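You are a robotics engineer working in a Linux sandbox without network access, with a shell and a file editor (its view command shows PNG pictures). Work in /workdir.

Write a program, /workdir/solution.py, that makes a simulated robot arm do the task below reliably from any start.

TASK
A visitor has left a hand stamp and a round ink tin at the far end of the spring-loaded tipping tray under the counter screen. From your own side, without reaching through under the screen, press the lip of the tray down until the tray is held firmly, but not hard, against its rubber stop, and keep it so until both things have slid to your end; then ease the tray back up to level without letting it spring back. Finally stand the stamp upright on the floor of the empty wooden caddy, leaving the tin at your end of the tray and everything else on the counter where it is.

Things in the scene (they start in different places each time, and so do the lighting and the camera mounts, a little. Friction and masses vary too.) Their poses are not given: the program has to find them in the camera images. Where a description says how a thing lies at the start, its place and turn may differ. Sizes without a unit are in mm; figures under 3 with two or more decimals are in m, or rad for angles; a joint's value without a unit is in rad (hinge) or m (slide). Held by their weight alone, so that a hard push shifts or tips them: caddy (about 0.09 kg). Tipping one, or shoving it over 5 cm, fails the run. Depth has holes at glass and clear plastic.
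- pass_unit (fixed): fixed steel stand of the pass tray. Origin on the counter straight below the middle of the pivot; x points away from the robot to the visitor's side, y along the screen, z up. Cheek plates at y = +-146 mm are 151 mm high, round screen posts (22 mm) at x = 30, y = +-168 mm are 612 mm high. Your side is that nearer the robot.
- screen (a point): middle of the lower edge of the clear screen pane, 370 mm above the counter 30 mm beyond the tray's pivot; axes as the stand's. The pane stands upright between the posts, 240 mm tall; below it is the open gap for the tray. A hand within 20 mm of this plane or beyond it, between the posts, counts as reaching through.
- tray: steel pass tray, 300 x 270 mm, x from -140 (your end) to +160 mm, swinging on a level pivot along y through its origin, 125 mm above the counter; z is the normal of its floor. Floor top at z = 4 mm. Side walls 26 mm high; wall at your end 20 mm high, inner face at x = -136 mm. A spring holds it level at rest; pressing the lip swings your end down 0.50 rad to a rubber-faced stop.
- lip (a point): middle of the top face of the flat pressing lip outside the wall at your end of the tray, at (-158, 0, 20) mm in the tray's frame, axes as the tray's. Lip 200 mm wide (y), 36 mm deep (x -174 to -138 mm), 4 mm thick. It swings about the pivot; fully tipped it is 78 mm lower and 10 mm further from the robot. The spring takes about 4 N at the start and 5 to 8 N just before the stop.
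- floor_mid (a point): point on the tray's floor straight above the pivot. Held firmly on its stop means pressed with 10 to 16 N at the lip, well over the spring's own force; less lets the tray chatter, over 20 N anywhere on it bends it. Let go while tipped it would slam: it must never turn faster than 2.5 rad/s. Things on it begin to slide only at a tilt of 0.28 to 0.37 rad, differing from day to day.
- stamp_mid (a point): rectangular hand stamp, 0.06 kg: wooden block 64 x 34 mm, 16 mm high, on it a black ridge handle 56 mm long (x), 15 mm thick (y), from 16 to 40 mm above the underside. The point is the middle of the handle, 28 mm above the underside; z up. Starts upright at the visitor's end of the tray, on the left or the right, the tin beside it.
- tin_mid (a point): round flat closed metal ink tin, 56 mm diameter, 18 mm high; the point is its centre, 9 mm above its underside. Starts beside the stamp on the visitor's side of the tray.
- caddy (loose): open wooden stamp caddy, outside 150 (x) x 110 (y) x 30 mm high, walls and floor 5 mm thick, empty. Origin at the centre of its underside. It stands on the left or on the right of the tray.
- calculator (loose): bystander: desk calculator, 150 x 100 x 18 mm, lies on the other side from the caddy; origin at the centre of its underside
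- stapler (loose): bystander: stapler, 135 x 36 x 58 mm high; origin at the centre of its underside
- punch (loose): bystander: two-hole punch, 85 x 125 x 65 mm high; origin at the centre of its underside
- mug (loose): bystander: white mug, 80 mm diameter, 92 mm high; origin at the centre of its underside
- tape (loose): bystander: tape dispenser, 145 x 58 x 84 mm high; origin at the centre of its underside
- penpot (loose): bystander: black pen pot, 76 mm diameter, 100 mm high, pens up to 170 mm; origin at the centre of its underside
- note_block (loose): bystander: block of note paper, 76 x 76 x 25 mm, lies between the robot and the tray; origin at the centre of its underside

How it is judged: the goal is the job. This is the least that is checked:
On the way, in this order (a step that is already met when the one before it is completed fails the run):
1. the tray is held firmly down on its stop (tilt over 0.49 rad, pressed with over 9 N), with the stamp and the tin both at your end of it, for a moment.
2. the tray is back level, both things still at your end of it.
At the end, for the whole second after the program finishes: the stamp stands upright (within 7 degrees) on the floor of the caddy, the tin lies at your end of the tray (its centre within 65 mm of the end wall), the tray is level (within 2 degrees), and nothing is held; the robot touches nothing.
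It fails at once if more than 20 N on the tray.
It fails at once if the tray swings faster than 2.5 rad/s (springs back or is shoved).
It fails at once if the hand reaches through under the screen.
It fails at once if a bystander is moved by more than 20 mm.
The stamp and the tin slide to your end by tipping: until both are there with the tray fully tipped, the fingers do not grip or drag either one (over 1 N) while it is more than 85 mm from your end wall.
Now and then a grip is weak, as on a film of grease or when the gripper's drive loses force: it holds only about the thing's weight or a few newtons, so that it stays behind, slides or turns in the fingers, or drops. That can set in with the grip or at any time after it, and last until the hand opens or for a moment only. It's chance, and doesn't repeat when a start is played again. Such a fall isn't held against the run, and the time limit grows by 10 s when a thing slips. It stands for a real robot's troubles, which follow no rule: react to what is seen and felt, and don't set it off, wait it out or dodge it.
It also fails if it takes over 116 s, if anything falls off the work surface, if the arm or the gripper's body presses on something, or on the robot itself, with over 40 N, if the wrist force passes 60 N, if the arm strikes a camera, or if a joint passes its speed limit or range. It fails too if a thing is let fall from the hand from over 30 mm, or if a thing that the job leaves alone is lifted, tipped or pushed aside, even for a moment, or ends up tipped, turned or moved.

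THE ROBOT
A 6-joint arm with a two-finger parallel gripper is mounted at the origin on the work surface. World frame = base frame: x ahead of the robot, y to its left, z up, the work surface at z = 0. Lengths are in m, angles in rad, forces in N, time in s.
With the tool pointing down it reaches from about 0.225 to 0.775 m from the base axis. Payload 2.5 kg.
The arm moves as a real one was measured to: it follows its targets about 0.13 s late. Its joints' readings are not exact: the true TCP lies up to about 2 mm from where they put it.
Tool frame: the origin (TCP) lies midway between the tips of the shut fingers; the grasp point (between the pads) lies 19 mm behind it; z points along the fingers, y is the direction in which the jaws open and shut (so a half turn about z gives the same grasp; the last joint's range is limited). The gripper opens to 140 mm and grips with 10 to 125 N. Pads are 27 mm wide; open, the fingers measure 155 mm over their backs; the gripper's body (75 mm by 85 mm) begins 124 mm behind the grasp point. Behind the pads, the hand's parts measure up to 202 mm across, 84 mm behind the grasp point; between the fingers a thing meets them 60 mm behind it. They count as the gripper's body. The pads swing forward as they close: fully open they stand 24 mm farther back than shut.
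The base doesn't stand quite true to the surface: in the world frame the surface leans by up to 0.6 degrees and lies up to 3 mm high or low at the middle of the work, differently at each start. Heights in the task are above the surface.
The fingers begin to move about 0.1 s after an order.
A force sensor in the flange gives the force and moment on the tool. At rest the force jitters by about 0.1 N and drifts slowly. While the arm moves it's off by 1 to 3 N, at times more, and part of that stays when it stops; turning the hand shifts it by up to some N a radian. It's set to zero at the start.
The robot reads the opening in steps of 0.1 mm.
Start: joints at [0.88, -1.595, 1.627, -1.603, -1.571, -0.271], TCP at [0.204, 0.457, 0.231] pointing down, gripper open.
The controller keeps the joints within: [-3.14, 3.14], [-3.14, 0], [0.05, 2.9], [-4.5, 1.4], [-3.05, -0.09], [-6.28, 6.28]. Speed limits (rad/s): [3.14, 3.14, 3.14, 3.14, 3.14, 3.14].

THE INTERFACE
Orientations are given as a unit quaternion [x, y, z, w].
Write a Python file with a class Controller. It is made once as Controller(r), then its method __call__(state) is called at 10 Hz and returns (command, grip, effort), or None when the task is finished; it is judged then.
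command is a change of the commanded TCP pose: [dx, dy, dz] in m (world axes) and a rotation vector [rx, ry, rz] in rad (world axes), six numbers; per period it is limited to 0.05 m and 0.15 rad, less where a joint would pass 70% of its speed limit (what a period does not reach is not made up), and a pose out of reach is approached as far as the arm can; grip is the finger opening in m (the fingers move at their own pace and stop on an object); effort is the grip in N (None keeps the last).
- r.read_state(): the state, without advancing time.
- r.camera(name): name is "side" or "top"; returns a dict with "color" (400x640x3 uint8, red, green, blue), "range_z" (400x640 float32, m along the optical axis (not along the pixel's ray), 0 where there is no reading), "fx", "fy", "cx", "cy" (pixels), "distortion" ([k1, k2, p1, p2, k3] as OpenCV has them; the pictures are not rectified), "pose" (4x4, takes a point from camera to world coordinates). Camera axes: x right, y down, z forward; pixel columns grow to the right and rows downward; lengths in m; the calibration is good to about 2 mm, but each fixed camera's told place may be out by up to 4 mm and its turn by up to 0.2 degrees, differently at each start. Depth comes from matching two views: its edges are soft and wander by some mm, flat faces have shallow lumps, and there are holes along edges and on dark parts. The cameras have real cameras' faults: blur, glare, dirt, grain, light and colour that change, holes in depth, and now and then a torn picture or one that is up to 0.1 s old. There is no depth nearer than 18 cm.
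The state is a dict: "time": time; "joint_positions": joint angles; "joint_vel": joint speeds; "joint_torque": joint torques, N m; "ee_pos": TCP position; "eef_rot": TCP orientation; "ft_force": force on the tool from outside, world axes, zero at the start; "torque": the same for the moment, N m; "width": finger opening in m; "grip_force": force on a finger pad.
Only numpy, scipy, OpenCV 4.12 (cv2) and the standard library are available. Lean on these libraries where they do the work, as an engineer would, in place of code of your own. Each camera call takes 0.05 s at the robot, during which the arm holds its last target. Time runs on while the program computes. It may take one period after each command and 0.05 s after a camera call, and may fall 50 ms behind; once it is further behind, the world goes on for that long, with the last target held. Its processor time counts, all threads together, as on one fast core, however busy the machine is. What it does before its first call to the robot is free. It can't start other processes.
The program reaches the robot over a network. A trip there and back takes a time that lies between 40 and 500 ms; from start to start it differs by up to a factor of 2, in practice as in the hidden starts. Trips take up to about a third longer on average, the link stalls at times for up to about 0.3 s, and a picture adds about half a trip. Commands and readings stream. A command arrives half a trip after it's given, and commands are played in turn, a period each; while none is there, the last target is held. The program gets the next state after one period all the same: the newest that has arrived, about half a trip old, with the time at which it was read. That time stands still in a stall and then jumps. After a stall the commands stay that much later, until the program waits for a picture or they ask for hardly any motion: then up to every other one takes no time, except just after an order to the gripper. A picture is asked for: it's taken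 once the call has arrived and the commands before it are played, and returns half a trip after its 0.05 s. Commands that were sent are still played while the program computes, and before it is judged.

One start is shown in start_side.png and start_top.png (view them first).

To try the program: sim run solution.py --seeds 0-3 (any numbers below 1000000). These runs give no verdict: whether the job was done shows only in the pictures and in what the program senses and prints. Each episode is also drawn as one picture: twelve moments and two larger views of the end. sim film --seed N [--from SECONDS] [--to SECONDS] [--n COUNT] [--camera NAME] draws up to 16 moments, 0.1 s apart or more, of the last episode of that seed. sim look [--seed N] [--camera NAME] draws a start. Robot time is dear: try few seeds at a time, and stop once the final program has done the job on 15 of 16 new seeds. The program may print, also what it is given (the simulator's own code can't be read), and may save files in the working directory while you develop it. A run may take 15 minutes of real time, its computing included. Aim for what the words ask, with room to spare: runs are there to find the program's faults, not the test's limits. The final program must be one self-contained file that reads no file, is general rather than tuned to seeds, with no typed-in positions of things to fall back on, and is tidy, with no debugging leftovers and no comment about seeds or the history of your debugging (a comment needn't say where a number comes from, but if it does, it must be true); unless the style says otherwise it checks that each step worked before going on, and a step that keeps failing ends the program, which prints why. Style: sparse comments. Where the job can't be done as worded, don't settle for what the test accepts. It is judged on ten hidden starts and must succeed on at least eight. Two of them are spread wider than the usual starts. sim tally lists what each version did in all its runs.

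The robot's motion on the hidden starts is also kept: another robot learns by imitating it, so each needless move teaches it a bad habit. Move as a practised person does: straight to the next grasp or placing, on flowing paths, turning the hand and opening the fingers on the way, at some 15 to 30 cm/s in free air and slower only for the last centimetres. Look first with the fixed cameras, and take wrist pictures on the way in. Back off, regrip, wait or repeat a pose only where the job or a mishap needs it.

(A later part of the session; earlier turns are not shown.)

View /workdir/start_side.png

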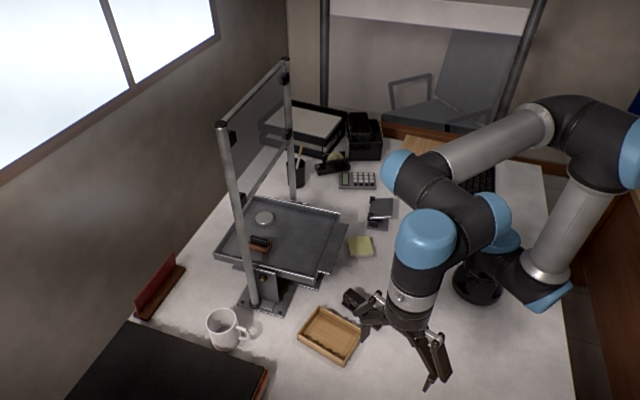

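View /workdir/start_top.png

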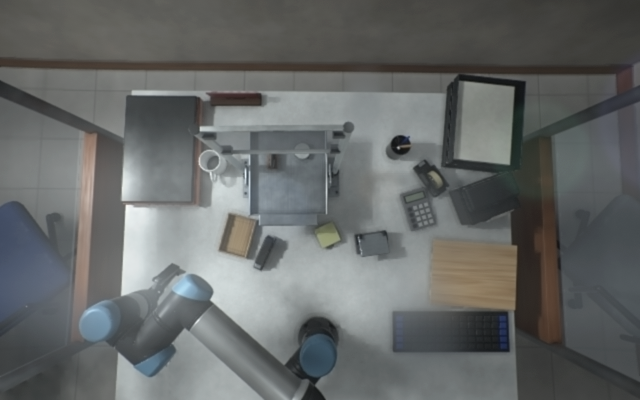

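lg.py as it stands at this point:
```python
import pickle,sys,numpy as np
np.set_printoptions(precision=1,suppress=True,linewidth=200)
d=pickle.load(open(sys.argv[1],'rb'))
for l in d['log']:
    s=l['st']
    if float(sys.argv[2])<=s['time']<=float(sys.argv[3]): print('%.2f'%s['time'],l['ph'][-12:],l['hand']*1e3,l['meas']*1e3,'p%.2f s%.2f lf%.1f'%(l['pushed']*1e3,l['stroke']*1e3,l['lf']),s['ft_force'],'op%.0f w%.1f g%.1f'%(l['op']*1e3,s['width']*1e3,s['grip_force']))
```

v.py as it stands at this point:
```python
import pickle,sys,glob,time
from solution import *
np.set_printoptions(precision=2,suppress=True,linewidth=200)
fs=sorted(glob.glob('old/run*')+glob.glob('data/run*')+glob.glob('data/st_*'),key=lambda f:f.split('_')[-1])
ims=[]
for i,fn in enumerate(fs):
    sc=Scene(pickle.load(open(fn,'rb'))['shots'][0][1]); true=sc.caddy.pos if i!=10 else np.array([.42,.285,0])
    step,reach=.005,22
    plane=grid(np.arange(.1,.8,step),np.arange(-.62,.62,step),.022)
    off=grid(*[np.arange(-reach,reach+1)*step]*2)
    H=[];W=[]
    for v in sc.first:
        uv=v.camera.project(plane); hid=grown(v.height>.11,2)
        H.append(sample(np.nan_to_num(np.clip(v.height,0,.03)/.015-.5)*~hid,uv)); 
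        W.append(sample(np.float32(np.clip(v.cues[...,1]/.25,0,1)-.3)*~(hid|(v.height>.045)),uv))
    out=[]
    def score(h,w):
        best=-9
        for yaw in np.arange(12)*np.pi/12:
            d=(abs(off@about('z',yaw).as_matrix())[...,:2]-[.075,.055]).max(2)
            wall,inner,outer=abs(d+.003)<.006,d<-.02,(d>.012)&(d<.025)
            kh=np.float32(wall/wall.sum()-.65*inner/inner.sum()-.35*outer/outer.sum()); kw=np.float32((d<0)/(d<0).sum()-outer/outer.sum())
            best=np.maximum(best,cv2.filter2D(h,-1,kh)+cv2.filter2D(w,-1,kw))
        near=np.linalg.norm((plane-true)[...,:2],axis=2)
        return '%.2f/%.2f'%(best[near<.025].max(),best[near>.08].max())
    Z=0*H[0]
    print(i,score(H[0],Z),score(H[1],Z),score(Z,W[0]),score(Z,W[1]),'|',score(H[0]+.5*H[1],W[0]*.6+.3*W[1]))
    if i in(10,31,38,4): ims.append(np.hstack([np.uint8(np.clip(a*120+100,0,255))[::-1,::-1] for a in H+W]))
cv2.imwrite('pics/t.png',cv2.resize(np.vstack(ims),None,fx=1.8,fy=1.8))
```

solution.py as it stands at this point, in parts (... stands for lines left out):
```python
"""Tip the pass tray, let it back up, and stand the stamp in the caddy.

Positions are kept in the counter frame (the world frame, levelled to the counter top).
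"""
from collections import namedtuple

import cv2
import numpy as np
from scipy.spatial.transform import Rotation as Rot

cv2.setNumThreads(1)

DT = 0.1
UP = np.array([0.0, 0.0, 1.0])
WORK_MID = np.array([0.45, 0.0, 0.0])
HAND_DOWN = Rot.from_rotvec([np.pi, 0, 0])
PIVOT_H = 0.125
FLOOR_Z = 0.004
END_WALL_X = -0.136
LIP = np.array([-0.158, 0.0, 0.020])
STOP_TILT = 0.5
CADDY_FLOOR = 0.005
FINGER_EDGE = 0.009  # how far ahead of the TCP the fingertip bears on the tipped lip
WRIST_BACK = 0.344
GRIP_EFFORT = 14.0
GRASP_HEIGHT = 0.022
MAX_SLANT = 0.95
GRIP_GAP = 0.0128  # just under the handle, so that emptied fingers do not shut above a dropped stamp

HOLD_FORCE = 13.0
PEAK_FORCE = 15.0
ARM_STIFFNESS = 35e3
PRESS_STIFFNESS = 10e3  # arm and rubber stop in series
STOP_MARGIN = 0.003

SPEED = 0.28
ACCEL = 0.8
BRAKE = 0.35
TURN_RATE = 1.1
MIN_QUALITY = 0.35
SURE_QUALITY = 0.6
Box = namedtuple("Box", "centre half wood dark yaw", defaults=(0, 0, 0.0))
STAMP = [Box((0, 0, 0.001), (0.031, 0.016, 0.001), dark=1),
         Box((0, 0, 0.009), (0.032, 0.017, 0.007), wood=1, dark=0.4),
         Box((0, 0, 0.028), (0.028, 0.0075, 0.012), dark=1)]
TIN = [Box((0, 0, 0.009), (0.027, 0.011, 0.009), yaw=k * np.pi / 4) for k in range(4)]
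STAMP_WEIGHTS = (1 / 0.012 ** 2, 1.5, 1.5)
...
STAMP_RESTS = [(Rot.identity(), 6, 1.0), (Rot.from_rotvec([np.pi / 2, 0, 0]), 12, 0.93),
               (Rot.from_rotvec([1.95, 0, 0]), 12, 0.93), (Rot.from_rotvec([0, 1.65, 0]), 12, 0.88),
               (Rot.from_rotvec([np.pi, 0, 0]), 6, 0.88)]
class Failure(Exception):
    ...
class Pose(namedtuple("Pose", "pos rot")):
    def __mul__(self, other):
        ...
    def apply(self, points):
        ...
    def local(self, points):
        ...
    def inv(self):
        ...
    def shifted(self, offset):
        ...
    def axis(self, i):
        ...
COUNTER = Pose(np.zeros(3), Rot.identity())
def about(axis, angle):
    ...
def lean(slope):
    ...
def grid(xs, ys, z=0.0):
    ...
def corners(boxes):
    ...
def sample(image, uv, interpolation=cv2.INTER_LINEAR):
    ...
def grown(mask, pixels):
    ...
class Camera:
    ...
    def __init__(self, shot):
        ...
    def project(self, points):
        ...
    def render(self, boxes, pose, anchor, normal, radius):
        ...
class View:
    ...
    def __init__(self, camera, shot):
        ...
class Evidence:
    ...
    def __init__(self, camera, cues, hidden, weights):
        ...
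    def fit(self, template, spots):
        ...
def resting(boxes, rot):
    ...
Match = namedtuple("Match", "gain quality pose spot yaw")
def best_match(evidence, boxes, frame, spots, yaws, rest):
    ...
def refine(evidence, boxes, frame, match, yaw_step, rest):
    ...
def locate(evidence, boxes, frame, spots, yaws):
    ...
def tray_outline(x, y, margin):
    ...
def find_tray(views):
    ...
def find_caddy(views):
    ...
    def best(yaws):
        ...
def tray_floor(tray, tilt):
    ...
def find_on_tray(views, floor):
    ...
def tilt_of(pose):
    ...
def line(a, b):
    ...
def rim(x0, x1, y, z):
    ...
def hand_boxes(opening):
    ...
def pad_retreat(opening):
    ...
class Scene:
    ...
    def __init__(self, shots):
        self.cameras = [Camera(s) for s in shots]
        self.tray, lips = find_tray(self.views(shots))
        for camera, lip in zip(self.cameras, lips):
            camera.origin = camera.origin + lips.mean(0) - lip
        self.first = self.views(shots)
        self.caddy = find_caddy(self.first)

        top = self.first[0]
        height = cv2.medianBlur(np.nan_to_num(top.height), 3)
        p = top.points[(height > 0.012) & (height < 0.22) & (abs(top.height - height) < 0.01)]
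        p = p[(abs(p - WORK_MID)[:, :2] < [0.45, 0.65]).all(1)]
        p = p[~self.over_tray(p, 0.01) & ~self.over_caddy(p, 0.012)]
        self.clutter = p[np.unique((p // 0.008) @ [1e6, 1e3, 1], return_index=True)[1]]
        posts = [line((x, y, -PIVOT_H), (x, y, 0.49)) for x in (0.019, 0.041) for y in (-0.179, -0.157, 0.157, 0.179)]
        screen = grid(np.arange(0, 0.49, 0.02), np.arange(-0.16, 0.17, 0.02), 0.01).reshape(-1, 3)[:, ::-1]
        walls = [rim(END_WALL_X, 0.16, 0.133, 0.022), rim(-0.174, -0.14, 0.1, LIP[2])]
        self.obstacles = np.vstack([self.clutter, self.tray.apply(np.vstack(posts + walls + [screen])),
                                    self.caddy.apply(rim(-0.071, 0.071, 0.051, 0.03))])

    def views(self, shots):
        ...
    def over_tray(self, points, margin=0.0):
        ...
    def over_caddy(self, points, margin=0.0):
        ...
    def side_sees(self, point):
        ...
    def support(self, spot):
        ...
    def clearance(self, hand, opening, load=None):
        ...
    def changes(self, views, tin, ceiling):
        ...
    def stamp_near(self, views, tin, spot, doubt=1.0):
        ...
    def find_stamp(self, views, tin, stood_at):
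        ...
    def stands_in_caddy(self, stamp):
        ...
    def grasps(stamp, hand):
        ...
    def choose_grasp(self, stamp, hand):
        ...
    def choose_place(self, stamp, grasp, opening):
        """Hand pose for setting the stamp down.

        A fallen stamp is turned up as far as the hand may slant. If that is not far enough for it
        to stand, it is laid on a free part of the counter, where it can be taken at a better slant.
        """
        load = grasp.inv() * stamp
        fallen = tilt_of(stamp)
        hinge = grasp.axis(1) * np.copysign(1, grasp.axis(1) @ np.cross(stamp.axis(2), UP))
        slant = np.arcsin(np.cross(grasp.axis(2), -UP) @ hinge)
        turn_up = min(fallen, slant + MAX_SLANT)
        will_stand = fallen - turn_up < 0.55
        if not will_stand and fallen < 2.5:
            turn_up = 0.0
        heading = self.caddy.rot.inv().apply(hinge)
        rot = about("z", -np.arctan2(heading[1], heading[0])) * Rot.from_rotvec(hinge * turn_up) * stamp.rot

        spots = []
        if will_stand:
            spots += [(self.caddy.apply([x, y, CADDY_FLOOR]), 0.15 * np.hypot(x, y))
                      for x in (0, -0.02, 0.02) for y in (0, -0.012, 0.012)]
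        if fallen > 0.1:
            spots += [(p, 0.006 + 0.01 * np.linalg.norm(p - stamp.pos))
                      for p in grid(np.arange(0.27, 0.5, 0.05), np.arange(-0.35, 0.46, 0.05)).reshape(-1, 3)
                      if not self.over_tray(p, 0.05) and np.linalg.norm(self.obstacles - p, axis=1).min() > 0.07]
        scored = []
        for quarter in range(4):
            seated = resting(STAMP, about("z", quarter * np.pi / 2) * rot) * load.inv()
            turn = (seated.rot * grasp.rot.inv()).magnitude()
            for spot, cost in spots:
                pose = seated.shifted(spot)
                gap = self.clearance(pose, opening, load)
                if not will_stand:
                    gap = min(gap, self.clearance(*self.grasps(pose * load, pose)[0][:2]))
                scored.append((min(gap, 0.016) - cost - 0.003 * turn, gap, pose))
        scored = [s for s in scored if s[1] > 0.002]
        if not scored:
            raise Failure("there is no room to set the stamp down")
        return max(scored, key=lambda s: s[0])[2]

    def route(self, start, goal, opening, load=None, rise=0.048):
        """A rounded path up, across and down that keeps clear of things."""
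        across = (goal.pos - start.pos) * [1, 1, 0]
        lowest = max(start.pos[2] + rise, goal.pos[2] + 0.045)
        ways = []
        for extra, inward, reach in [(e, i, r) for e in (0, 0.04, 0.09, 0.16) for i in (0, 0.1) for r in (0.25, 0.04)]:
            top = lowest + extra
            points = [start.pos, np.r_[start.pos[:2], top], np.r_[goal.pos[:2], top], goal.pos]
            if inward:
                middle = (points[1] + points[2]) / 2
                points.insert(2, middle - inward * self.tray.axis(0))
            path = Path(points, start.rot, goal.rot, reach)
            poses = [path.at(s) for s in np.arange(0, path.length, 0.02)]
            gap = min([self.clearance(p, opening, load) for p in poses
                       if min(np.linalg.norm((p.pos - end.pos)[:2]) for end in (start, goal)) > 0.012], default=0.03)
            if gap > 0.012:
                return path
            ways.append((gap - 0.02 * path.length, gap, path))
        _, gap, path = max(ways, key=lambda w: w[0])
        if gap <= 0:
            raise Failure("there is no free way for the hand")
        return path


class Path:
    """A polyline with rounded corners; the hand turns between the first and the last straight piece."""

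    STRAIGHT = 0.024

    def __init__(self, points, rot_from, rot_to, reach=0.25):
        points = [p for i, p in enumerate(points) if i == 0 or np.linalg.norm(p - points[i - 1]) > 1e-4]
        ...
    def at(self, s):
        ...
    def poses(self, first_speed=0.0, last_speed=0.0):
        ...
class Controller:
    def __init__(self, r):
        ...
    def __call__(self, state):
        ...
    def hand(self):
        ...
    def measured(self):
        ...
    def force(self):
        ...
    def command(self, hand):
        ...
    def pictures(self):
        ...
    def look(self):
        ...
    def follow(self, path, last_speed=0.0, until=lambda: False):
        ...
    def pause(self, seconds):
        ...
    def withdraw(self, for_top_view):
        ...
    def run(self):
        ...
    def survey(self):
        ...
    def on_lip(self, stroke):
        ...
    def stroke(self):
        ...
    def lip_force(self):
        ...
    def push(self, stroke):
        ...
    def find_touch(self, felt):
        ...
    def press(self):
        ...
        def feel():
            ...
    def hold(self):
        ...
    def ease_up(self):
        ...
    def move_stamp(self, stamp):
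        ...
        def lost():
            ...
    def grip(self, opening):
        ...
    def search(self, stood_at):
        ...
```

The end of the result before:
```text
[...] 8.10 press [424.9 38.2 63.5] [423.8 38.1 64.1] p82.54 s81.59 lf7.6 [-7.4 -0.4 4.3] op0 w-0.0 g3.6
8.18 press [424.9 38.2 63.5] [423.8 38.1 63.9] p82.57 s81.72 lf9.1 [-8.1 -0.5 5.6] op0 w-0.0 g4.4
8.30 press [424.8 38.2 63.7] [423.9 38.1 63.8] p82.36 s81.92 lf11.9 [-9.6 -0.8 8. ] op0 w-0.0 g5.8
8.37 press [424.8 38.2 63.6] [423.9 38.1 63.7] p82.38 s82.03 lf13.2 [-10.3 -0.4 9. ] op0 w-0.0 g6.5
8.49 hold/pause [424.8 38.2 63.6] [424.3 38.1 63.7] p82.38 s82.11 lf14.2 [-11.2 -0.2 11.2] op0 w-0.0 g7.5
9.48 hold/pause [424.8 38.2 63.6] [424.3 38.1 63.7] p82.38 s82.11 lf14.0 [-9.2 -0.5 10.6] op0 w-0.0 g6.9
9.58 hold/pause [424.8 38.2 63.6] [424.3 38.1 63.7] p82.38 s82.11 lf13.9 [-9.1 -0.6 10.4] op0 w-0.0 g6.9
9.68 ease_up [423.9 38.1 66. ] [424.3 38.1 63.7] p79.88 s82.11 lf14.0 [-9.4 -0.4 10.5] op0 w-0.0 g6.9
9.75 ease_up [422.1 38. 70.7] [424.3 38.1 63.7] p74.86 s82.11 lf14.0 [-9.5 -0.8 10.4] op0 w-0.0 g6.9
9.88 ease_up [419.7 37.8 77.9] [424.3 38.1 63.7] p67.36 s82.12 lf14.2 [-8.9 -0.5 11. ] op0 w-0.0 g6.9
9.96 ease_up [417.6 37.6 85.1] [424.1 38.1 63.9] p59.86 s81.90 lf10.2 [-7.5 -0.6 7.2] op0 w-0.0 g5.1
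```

```bash
cd /workdir; sim film --seed 24 --from 19.6 --to 20.5 --n 4 --camera top;  sim film --seed 24 --from 19.6 --to 20.5 --n 4 --camera side; python3 lg.py data/run_1799227256833086205.pkl 19.5 20.5| sed 's/  */ /g'
```

```text
picture: /workdir/pics/part_3_24.png
picture: /workdir/pics/part_4_24.png
19.54 stamp/follow [ 348.6 -196.7 49.6] [ 348.6 -196.2 64.6] p-5.38 s60.44 lf-0.1 [-0.1 3. -0.3] op90 w90.0 g0.0
19.62 stamp/follow [ 348.6 -196.7 45.6] [ 348.6 -196.4 62.6] p-5.38 s61.76 lf-0.3 [0.9 1.3 0. ] op90 w90.0 g0.0
19.72 stamp/follow [ 348.6 -196.8 38.9] [ 348.7 -196.6 60.3] p-5.38 s63.22 lf-0.6 [ 0.4 1.5 -0.5] op90 w90.0 g0.0
19.84 stamp/follow [ 348.6 -196.8 27.7] [ 348.9 -196.7 57.1] p-5.38 s65.31 lf0.2 [-1.5 0.5 -0.5] op90 w90.0 g0.0
19.92 stamp/follow [ 348.6 -196.8 19.4] [ 349. -197. 55.2] p-5.38 s66.51 lf8.4 [ -6.1 -20.2 7.1] op90 w90.0 g0.0
20.01 stamp/follow [ 348.6 -196.8 14.4] [ 349.2 -197.6 53. ] p-5.38 s67.97 lf2.2 [-0.2 -7.7 2.5] op90 w90.0 g0.0
20.14 stamp/follow [ 348.6 -196.8 12.7] [ 349.3 -199.1 49.6] p-5.38 s70.15 lf0.5 [1.1 1. 1. ] op90 w90.0 g0.0
20.24 e_stamp/grip [ 348.6 -196.8 12.7] [ 349.6 -197.3 42.5] p-5.38 s74.55 lf3.8 [-3.4 0.5 2.5] op13 w90.0 g0.0
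20.34 e_stamp/grip [ 348.6 -196.8 12.7] [ 348.7 -196.8 33.7] p-5.38 s79.61 lf0.2 [-0.8 0.3 -0.3] op13 w90.0 g0.0
20.44 e_stamp/grip [ 348.6 -196.8 12.7] [ 348.6 -196.7 24.8] p-5.38 s84.79 lf-0.3 [-1.1 0.9 -1.2] op13 w90.0 g0.0
```

View /workdir/pics/part_3_24.png

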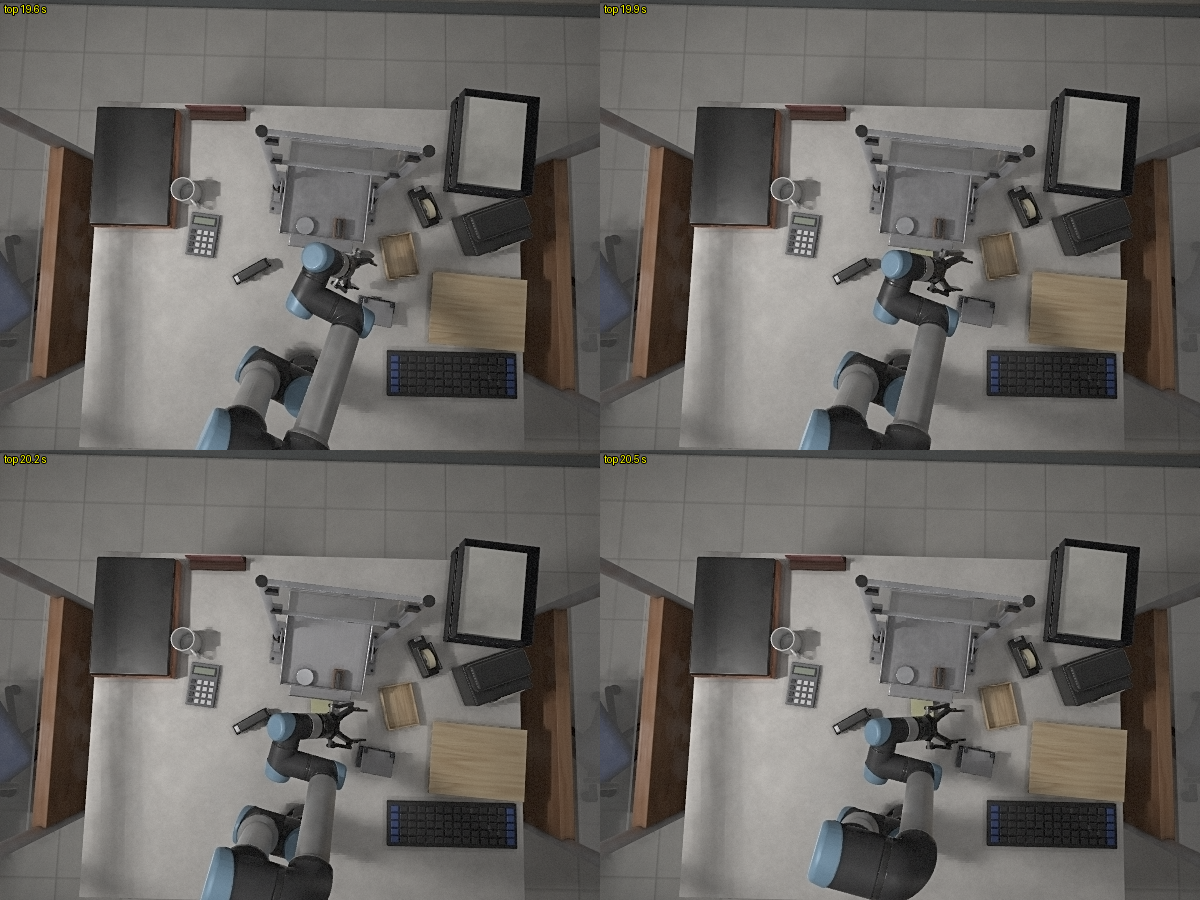

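```bash
cd /workdir; python3 - <<'E'
s=open('solution.py').read()
a=s.index('    def route('); b=s.index('class Path')
s=s[:a]+'''    def route(self, start, goal, opening, load=None, rise=0.048):
        """A rounded path up, across and down that keeps clear of things."""
        def room(pose):
            for end in (start, goal):
                if np.linalg.norm((pose.pos - end.pos)[:2]) < 0.012 and (pose.rot * end.rot.inv()).magnitude() < 0.1:
                    return self.clearance(pose, opening) * 4  # straight over either end, less will do
            return self.clearance(pose, opening, load)

        ways = []
        for extra, inward, reach in product((0, 0.04, 0.09, 0.16), (0, 0.1), (0.25, 0.04)):
            top = max(start.pos[2] + rise, goal.pos[2] + 0.045) + extra
            points = [start.pos, np.r_[start.pos[:2], top], np.r_[goal.pos[:2], top], goal.pos]
            if inward:
                points.insert(2, (points[1] + points[2]) / 2 - inward * self.tray.axis(0))
            path = Path(points, start.rot, goal.rot, reach)
            gap = min(room(pose) for pose in path.poses())
            if gap > 0.012:
                return path
            ways.append((gap - 0.02 * path.length, gap, path))
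        ways = [way for way in ways if way[1] > 0]
        if not ways:
            raise Failure("there is no free way for the hand")
        return max(ways, key=lambda way: way[0])[2]


'''+s[b:]
s=s.replace("from collections import namedtuple\n","from collections import namedtuple\nfrom itertools import product\n")
open('solution.py','w').write(s)
E
cat > v.py <<'E'
import pickle,sys,glob,time
from solution import *
ims=[]
for fn in sorted(glob.glob('data/run*'))+sorted(glob.glob('data/st*'))[:7]:
    sc=Scene(pickle.load(open(fn,'rb'))['shots'][0][1]); im=np.zeros((320,480,3),np.uint8)
    for p in sc.obstacles: cv2.circle(im,(int(240-p[1]*380),int(320-p[0]*380)),1,cv2.applyColorMap(np.uint8([[min(p[2]/.2,1)*235+20]]),cv2.COLORMAP_TURBO)[0,0].tolist(),-1)
    ims.append(im); print(len(sc.obstacles),end=' ')
cv2.imwrite('pics/t.png',np.vstack([np.hstack(ims[i:i+4]) for i in range(0,12,4)]))
E
python3 v.py
```

View /workdir/pics/t.png

```text
11664 11908 11559 12023 11503 12149 12294 12360 11975 12347 11907 11345
```

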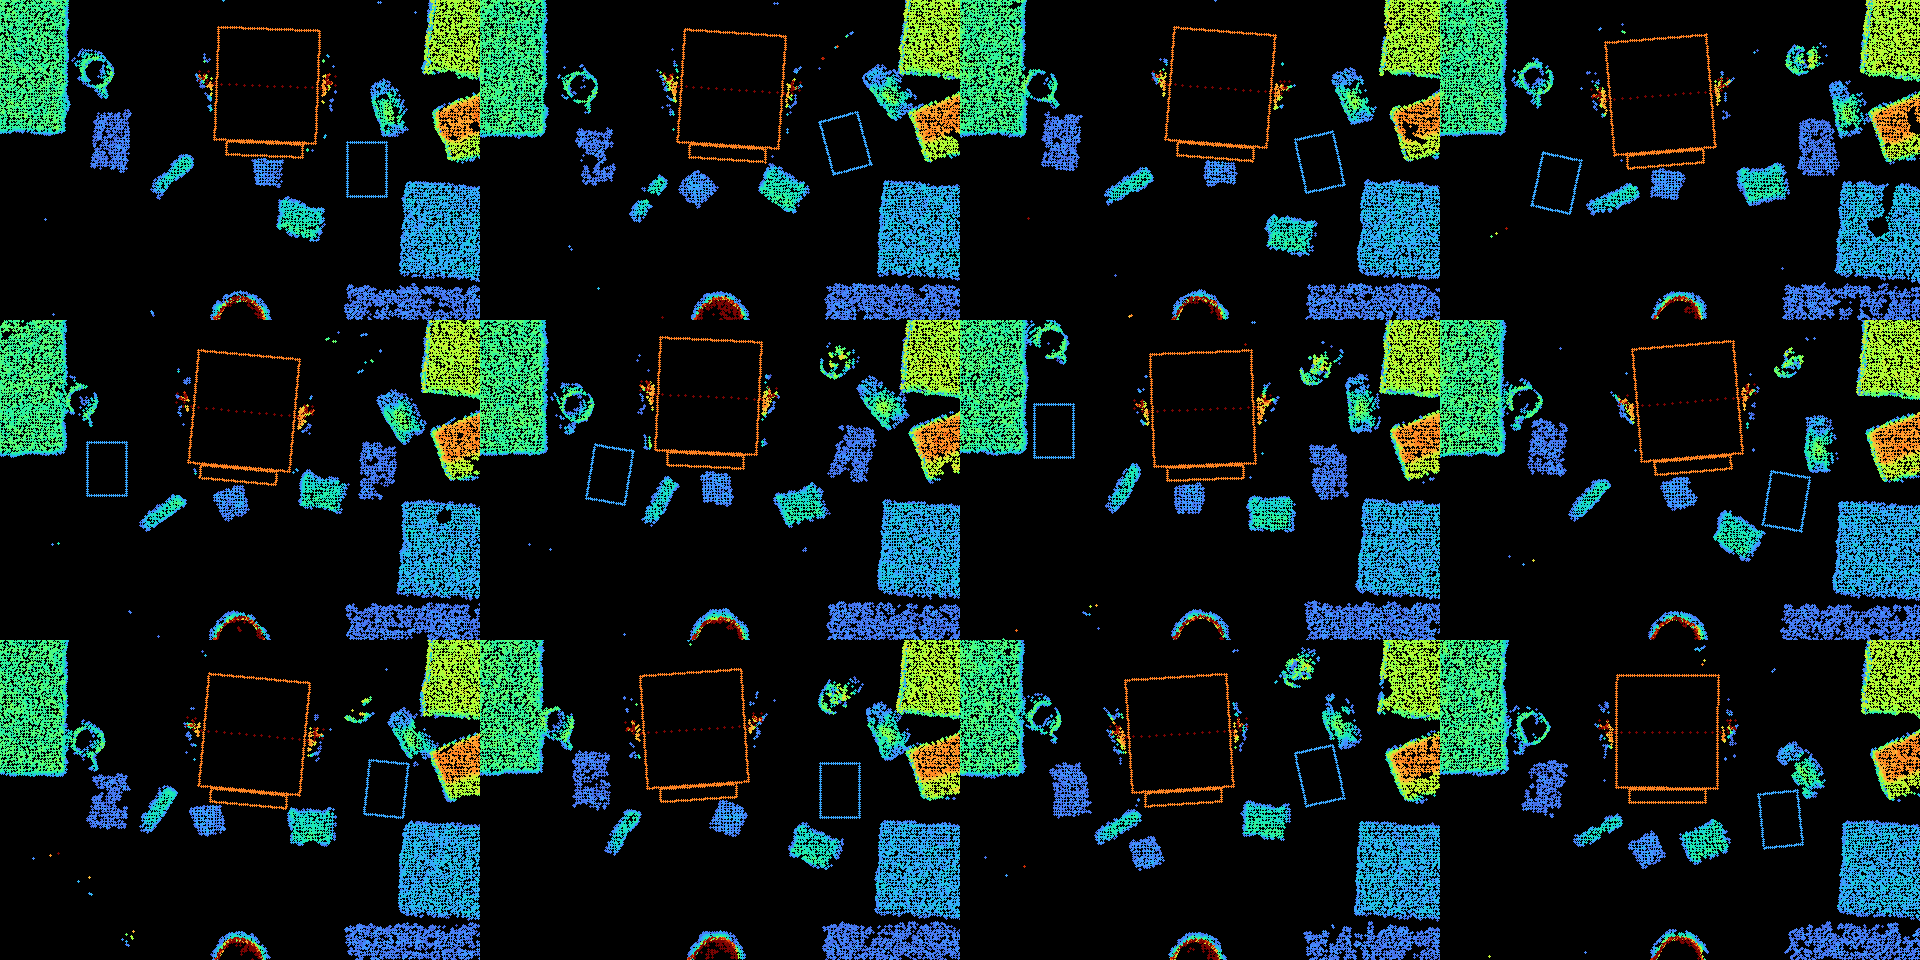

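```bash
cd /workdir; python3 - <<'E'
s=open('solution.py').read()
def rep(a,b):
    global s
    assert a in s,a
    s=s.replace(a,b)
rep('''        p = top.points[(height > 0.012) & (height < 0.22) & (abs(top.height - height) < 0.01)]
''','''        p = top.points[(height > 0.012) & ~grown(height > 0.22, 3) & (abs(top.height - height) < 0.01)]
''')
rep('''        self.clutter = p[np.unique((p // 0.008) @ [1e6, 1e3, 1], return_index=True)[1]]
''','''        p = p[np.unique((p // 0.008) @ [1e6, 1e3, 1], return_index=True)[1]]
        self.clutter = p[cKDTree(p).query(p, k=[5])[0][:, 0] < 0.015]
''')
rep("from scipy.spatial.transform","from scipy.spatial import cKDTree\nfrom scipy.spatial.transform")
rep("PEAK_FORCE = 15.0","PEAK_FORCE = 14.3")
rep("np.arange(0.27, 0.5, 0.05), np.arange(-0.35, 0.46, 0.05)","np.arange(0.2, 0.5, 0.05), np.arange(-0.3, 0.51, 0.05)")
open('solution.py','w').write(s)
E
cat > plan.py <<'E'
import pickle,sys,glob,time,collections
from solution import *
np.set_printoptions(precision=3,suppress=True)
rng=np.random.default_rng(0); res=collections.Counter(); seen=set()
home=Pose(np.array([.204,.457,.231]),Rot.from_quat([.839,.544,0,0]))
for fn in sorted(glob.glob('data/run*')+glob.glob('data/st*')+glob.glob('old/run*')):
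    sc=Scene(pickle.load(open(fn,'rb'))['shots'][0][1]); key=tuple((sc.tray.pos[:2]*150).round())
    if key in seen: continue
    seen.add(key)
    lip=sc.tray*Pose(LIP+[-.009,0,.006],HAND_DOWN); out=[]
    p=sc.route(home,lip,0,rise=0); out.append('%.2f'%p.points[:,2].max())
    for y in(-.06,.06):
        t=time.process_time()
        st=tray_floor(sc.tray,0)*COUNTER.shifted([-.102,y,0]); g,op,w=sc.choose_grasp(st,lip); pl=sc.choose_place(st,g,.037); p1=sc.route(lip,g,op,rise=.03); t1=time.process_time()
        p=sc.route(g,pl,.0143,g.inv()*st)
        out.append('| op%.0f turn%.2f off%s gap%.0f top%.3f %.3f len%.2f n%d cpu %.2f %.2f'%(op*1e3,(pl.rot*g.rot.inv()).magnitude(),(sc.caddy.local(pl.pos)[:2]*1e3).round(),1e3*sc.clearance(pl,.037,g.inv()*st),p1.points[:,2].max(),p.points[:,2].max(),p.length/np.linalg.norm(pl.pos-g.pos),len(p.poses()),t1-t,time.process_time()-t1))
    print(*out)
    for k in range(4):
        p=sc.caddy.apply([rng.uniform(-.02,.02),rng.uniform(-.01,.01),.005]) if k==0 else None
        while p is None or k and (sc.over_tray(p,.03) or np.linalg.norm(sc.obstacles-p,axis=1).min()<.04): p=(g.pos+(sc.caddy.pos-g.pos)*rng.uniform(.3,1.2)+rng.normal(0,.05,3))*[1,1,0]
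        st=resting(STAMP,about('z',rng.choice([0,np.pi])+rng.normal(0,.5))*about('x',1.95)).shifted(p); hand=Pose(np.array([.35,p[1],.22]),g.rot); r=''
        try:
            for i in range(3):
                g2,op,w=sc.choose_grasp(st,hand); pl=sc.choose_place(st,g2,w+.022); sc.route(hand,g2,op,rise=.03); sc.route(g2,pl,w,g2.inv()*st)
                st=pl*g2.inv()*st
                if tilt_of(st)<.6: r+='C' if sc.over_caddy(st.pos) else 'U'; break
                r+='m'
        except Failure as e: r+=str(e)[:22]
        res[('caddy ' if k==0 else 'counter ')+r]+=1
print(res)
E
export OMP_NUM_THREADS=1; python3 plan.py
```

```text
0.23 | op50 turn0.04 off[0. 0.] gap22 top0.196 0.199 len1.47 n22 cpu 0.02 0.01 | op50 turn0.04 off[0. 0.] gap22 top0.196 0.199 len1.33 n26 cpu 0.02 0.01
0.23 | op50 turn0.33 off[ 0. -0.] gap22 top0.196 0.199 len1.45 n23 cpu 0.01 0.01 | op50 turn0.33 off[0. 0.] gap22 top0.196 0.199 len1.31 n26 cpu 0.01 0.01
0.23 | op50 turn0.29 off[0. 0.] gap22 top0.196 0.199 len1.48 n22 cpu 0.01 0.01 | op50 turn0.29 off[-0.  0.] gap22 top0.196 0.199 len1.33 n26 cpu 0.01 0.01
0.23 | op50 turn0.29 off[0. 0.] gap22 top0.196 0.199 len1.31 n26 cpu 0.01 0.01 | op50 turn0.29 off[0. 0.] gap22 top0.196 0.199 len1.44 n23 cpu 0.01 0.01
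0.23 | op50 turn0.09 off[0. 0.] gap22 top0.196 0.199 len1.27 n28 cpu 0.01 0.01 | op50 turn0.09 off[0. 0.] gap22 top0.196 0.199 len1.38 n24 cpu 0.01 0.01
0.23 | op50 turn0.12 off[0. 0.] gap22 top0.196 0.199 len1.35 n25 cpu 0.01 0.01 | op50 turn0.12 off[0. 0.] gap22 top0.196 0.199 len1.50 n21 cpu 0.01 0.01
0.23 | op50 turn0.25 off[0. 0.] gap22 top0.196 0.199 len1.45 n22 cpu 0.01 0.01 | op50 turn0.25 off[0. 0.] gap22 top0.196 0.199 len1.33 n26 cpu 0.01 0.01
0.23 | op50 turn0.01 off[0. 0.] gap22 top0.196 0.199 len1.38 n24 cpu 0.01 0.01 | op50 turn0.01 off[0. 0.] gap22 top0.196 0.199 len1.27 n28 cpu 0.01 0.01
0.23 | op50 turn0.07 off[0. 0.] gap22 top0.196 0.199 len1.35 n25 cpu 0.01 0.01 | op50 turn0.07 off[0. 0.] gap22 top0.196 0.199 len1.26 n29 cpu 0.01 0.01
0.23 | op50 turn0.15 off[0. 0.] gap22 top0.196 0.199 len1.37 n24 cpu 0.01 0.01 | op50 turn0.15 off[-0.  0.] gap22 top0.196 0.199 len1.27 n28 cpu 0.01 0.01
0.23 | op50 turn0.10 off[ 0. -0.] gap22 top0.196 0.199 len1.42 n23 cpu 0.01 0.01 | op50 turn0.10 off[0. 0.] gap22 top0.196 0.199 len1.30 n27 cpu 0.01 0.01
0.23 | op50 turn0.11 off[0. 0.] gap22 top0.196 0.199 len1.59 n25 cpu 0.02 0.02 | op50 turn0.11 off[0. 0.] gap22 top0.196 0.199 len1.41 n29 cpu 0.01 0.02
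0.23 | op50 turn0.19 off[0. 0.] gap22 top0.196 0.199 len1.33 n26 cpu 0.01 0.01 | op50 turn0.19 off[0. 0.] gap22 top0.196 0.199 len1.25 n29 cpu 0.01 0.01
0.23 | op50 turn0.05 off[0. 0.] gap22 top0.196 0.199 len1.36 n25 cpu 0.01 0.01 | op50 turn0.05 off[0. 0.] gap22 top0.196 0.199 len1.27 n28 cpu 0.01 0.01
0.23 | op50 turn0.20 off[ 0. -0.] gap22 top0.196 0.199 len1.28 n27 cpu 0.01 0.01 | op50 turn0.20 off[0. 0.] gap22 top0.196 0.199 len1.40 n24 cpu 0.01 0.01
0.23 | op50 turn0.10 off[0. 0.] gap22 top0.196 0.199 len1.32 n26 cpu 0.01 0.01 | op50 turn0.10 off[0. 0.] gap22 top0.196 0.199 len1.23 n30 cpu 0.01 0.01
0.23 | op50 turn0.09 off[0. 0.] gap22 top0.196 0.199 len1.28 n28 cpu 0.01 0.01 | op50 turn0.09 off[0. 0.] gap22 top0.196 0.199 len1.38 n24 cpu 0.01 0.01
0.23 | op50 turn0.02 off[0. 0.] gap22 top0.196 0.199 len1.38 n24 cpu 0.01 0.01 | op50 turn0.02 off[-0.  0.] gap22 top0.196 0.199 len1.55 n21 cpu 0.01 0.01
0.23 | op50 turn0.02 off[0. 0.] gap22 top0.196 0.199 len1.47 n22 cpu 0.01 0.01 | op50 turn0.02 off[0. 0.] gap22 top0.196 0.199 len1.33 n26 cpu 0.01 0.01
0.23 | op50 turn0.16 off[ 0. -0.] gap22 top0.196 0.199 len1.35 n25 cpu 0.01 0.01 | op50 turn0.16 off[0. 0.] gap22 top0.196 0.199 len1.35 n30 cpu 0.01 0.02
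0.23 | op50 turn0.07 off[0. 0.] gap22 top0.196 0.199 len1.23 n30 cpu 0.01 0.01 | op50 turn0.07 off[0. 0.] gap22 top0.196 0.199 len1.31 n26 cpu 0.01 0.01
0.23 | op50 turn0.38 off[0. 0.] gap22 top0.196 0.199 len1.40 n24 cpu 0.01 0.01 | op50 turn0.38 off[0. 0.] gap22 top0.196 0.199 len1.28 n27 cpu 0.01 0.01
0.23 | op50 turn0.07 off[-0.  0.] gap22 top0.196 0.199 len1.40 n23 cpu 0.01 0.01 | op50 turn0.07 off[0. 0.] gap22 top0.196 0.199 len1.59 n20 cpu 0.01 0.01
0.23 | op50 turn0.09 off[0. 0.] gap22 top0.196 0.199 len1.41 n23 cpu 0.01 0.01 | op50 turn0.09 off[ 0. -0.] gap22 top0.196 0.199 len1.29 n27 cpu 0.01 0.01
0.23 | op50 turn0.05 off[0. 0.] gap22 top0.196 0.199 len1.25 n29 cpu 0.01 0.01 | op50 turn0.05 off[-0.  0.] gap22 top0.196 0.199 len1.35 n25 cpu 0.01 0.01
0.23 | op50 turn0.14 off[0. 0.] gap22 top0.196 0.199 len1.29 n27 cpu 0.01 0.01 | op50 turn0.14 off[-0.  0.] gap22 top0.196 0.199 len1.41 n23 cpu 0.01 0.01
0.23 | op50 turn0.20 off[0. 0.] gap22 top0.196 0.199 len1.26 n29 cpu 0.01 0.01 | op50 turn0.20 off[0. 0.] gap22 top0.196 0.199 len1.35 n25 cpu 0.01 0.01
0.23 | op50 turn0.33 off[0. 0.] gap22 top0.196 0.199 len1.39 n24 cpu 0.01 0.01 | op50 turn0.33 off[0. 0.] gap22 top0.196 0.199 len1.28 n28 cpu 0.01 0.01
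0.23 | op50 turn0.10 off[0. 0.] gap22 top0.196 0.199 len1.31 n26 cpu 0.01 0.01 | op50 turn0.10 off[0. 0.] gap22 top0.196 0.199 len1.44 n23 cpu 0.01 0.01
0.23 | op50 turn0.33 off[0. 0.] gap22 top0.196 0.199 len1.38 n24 cpu 0.01 0.01 | op50 turn0.33 off[0. 0.] gap22 top0.196 0.199 len1.27 n28 cpu 0.01 0.01
0.23 | op50 turn0.22 off[0. 0.] gap22 top0.196 0.199 len1.24 n30 cpu 0.01 0.01 | op50 turn0.22 off[0. 0.] gap22 top0.196 0.199 len1.32 n26 cpu 0.01 0.01
0.23 | op50 turn0.09 off[0. 0.] gap22 top0.196 0.199 len1.28 n28 cpu 0.01 0.01 | op50 turn0.09 off[0. 0.] gap22 top0.196 0.199 len1.21 n32 cpu 0.01 0.01
0.23 | op50 turn0.16 off[0. 0.] gap18 top0.196 0.199 len1.43 n23 cpu 0.01 0.01 | op50 turn0.16 off[0. 0.] gap18 top0.196 0.199 len1.60 n20 cpu 0.01 0.01
0.23 | op50 turn0.01 off[0. 0.] gap22 top0.196 0.199 len1.41 n23 cpu 0.01 0.01 | op50 turn0.01 off[0. 0.] gap22 top0.196 0.199 len1.29 n27 cpu 0.01 0.01
0.23 | op50 turn0.03 off[0. 0.] gap22 top0.196 0.199 len1.31 n26 cpu 0.01 0.01 | op50 turn0.03 off[0. 0.] gap22 top0.196 0.199 len1.23 n30 cpu 0.01 0.01
0.23 | op50 turn0.05 off[0. 0.] gap22 top0.196 0.199 len1.20 n34 cpu 0.01 0.01 | op50 turn0.05 off[0. 0.] gap22 top0.196 0.199 len1.24 n30 cpu 0.01 0.01
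0.23 | op50 turn0.18 off[ 0. -0.] gap22 top0.196 0.199 len1.38 n24 cpu 0.01 0.01 | op50 turn0.18 off[ 0. -0.] gap22 top0.196 0.199 len1.28 n28 cpu 0.01 0.01
0.23 | op50 turn0.22 off[-0. -0.] gap22 top0.196 0.199 len1.23 n30 cpu 0.01 0.01 | op50 turn0.22 off[0. 0.] gap22 top0.196 0.199 len1.30 n26 cpu 0.01 0.01
0.23 | op50 turn0.22 off[0. 0.] gap22 top0.196 0.199 len1.28 n28 cpu 0.01 0.01 | op50 turn0.22 off[0. 0.] gap22 top0.196 0.199 len1.37 n24 cpu 0.01 0.01
0.23 | op50 turn0.15 off[0. 0.] gap22 top0.196 0.199 len1.45 n22 cpu 0.01 0.01 | op50 turn0.15 off[0. 0.] gap22 top0.196 0.199 len1.31 n26 cpu 0.01 0.01
0.23 | op50 turn0.26 off[0. 0.] gap22 top0.196 0.199 len1.35 n25 cpu 0.01 0.01 | op50 turn0.26 off[0. 0.] gap22 top0.196 0.199 len1.50 n21 cpu 0.01 0.01
0.23 | op50 turn0.26 off[0. 0.] gap22 top0.196 0.199 len1.33 n26 cpu 0.01 0.01 | op50 turn0.26 off[ 0. -0.] gap22 top0.196 0.199 len1.46 n22 cpu 0.01 0.01
0.23 | op50 turn0.25 off[-0.  0.] gap22 top0.196 0.199 len1.32 n26 cpu 0.01 0.01 | op50 turn0.25 off[0. 0.] gap22 top0.196 0.199 len1.24 n30 cpu 0.01 0.01
0.23 | op50 turn0.14 off[0. 0.] gap22 top0.196 0.199 len1.26 n28 cpu 0.01 0.01 | op50 turn0.14 off[-0.  0.] gap22 top0.196 0.199 len1.36 n25 cpu 0.01 0.01
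0.23 | op50 turn0.01 off[0. 0.] gap22 top0.196 0.199 len1.25 n29 cpu 0.01 0.01 | op50 turn0.01 off[-0.  0.] gap22 top0.196 0.199 len1.33 n25 cpu 0.01 0.01
0.23 | op50 turn0.16 off[0. 0.] gap22 top0.196 0.199 len1.43 n23 cpu 0.01 0.01 | op50 turn0.16 off[0. 0.] gap22 top0.196 0.199 len1.31 n26 cpu 0.01 0.01
0.23 | op50 turn0.10 off[0. 0.] gap22 top0.196 0.199 len1.42 n23 cpu 0.01 0.01 | op50 turn0.10 off[-0.  0.] gap22 top0.196 0.199 len1.29 n27 cpu 0.01 0.01
0.23 | op50 turn0.13 off[0. 0.] gap22 top0.196 0.199 len1.43 n23 cpu 0.01 0.01 | op50 turn0.13 off[0. 0.] gap22 top0.196 0.199 len1.31 n26 cpu 0.01 0.01
0.23 | op50 turn0.21 off[0. 0.] gap22 top0.196 0.199 len1.31 n26 cpu 0.01 0.01 | op50 turn0.21 off[0. 0.] gap22 top0.196 0.199 len1.44 n23 cpu 0.01 0.01
Counter({'counter the stamp lies where t': 53, 'counter U': 37, 'counter mU': 34, 'caddy U': 30, 'counter mthere is no free way f': 13, 'counter there is no free way f': 10, 'caddy the stamp lies where t': 7, 'caddy mU': 7, 'caddy mthere is no free way f': 5})
```

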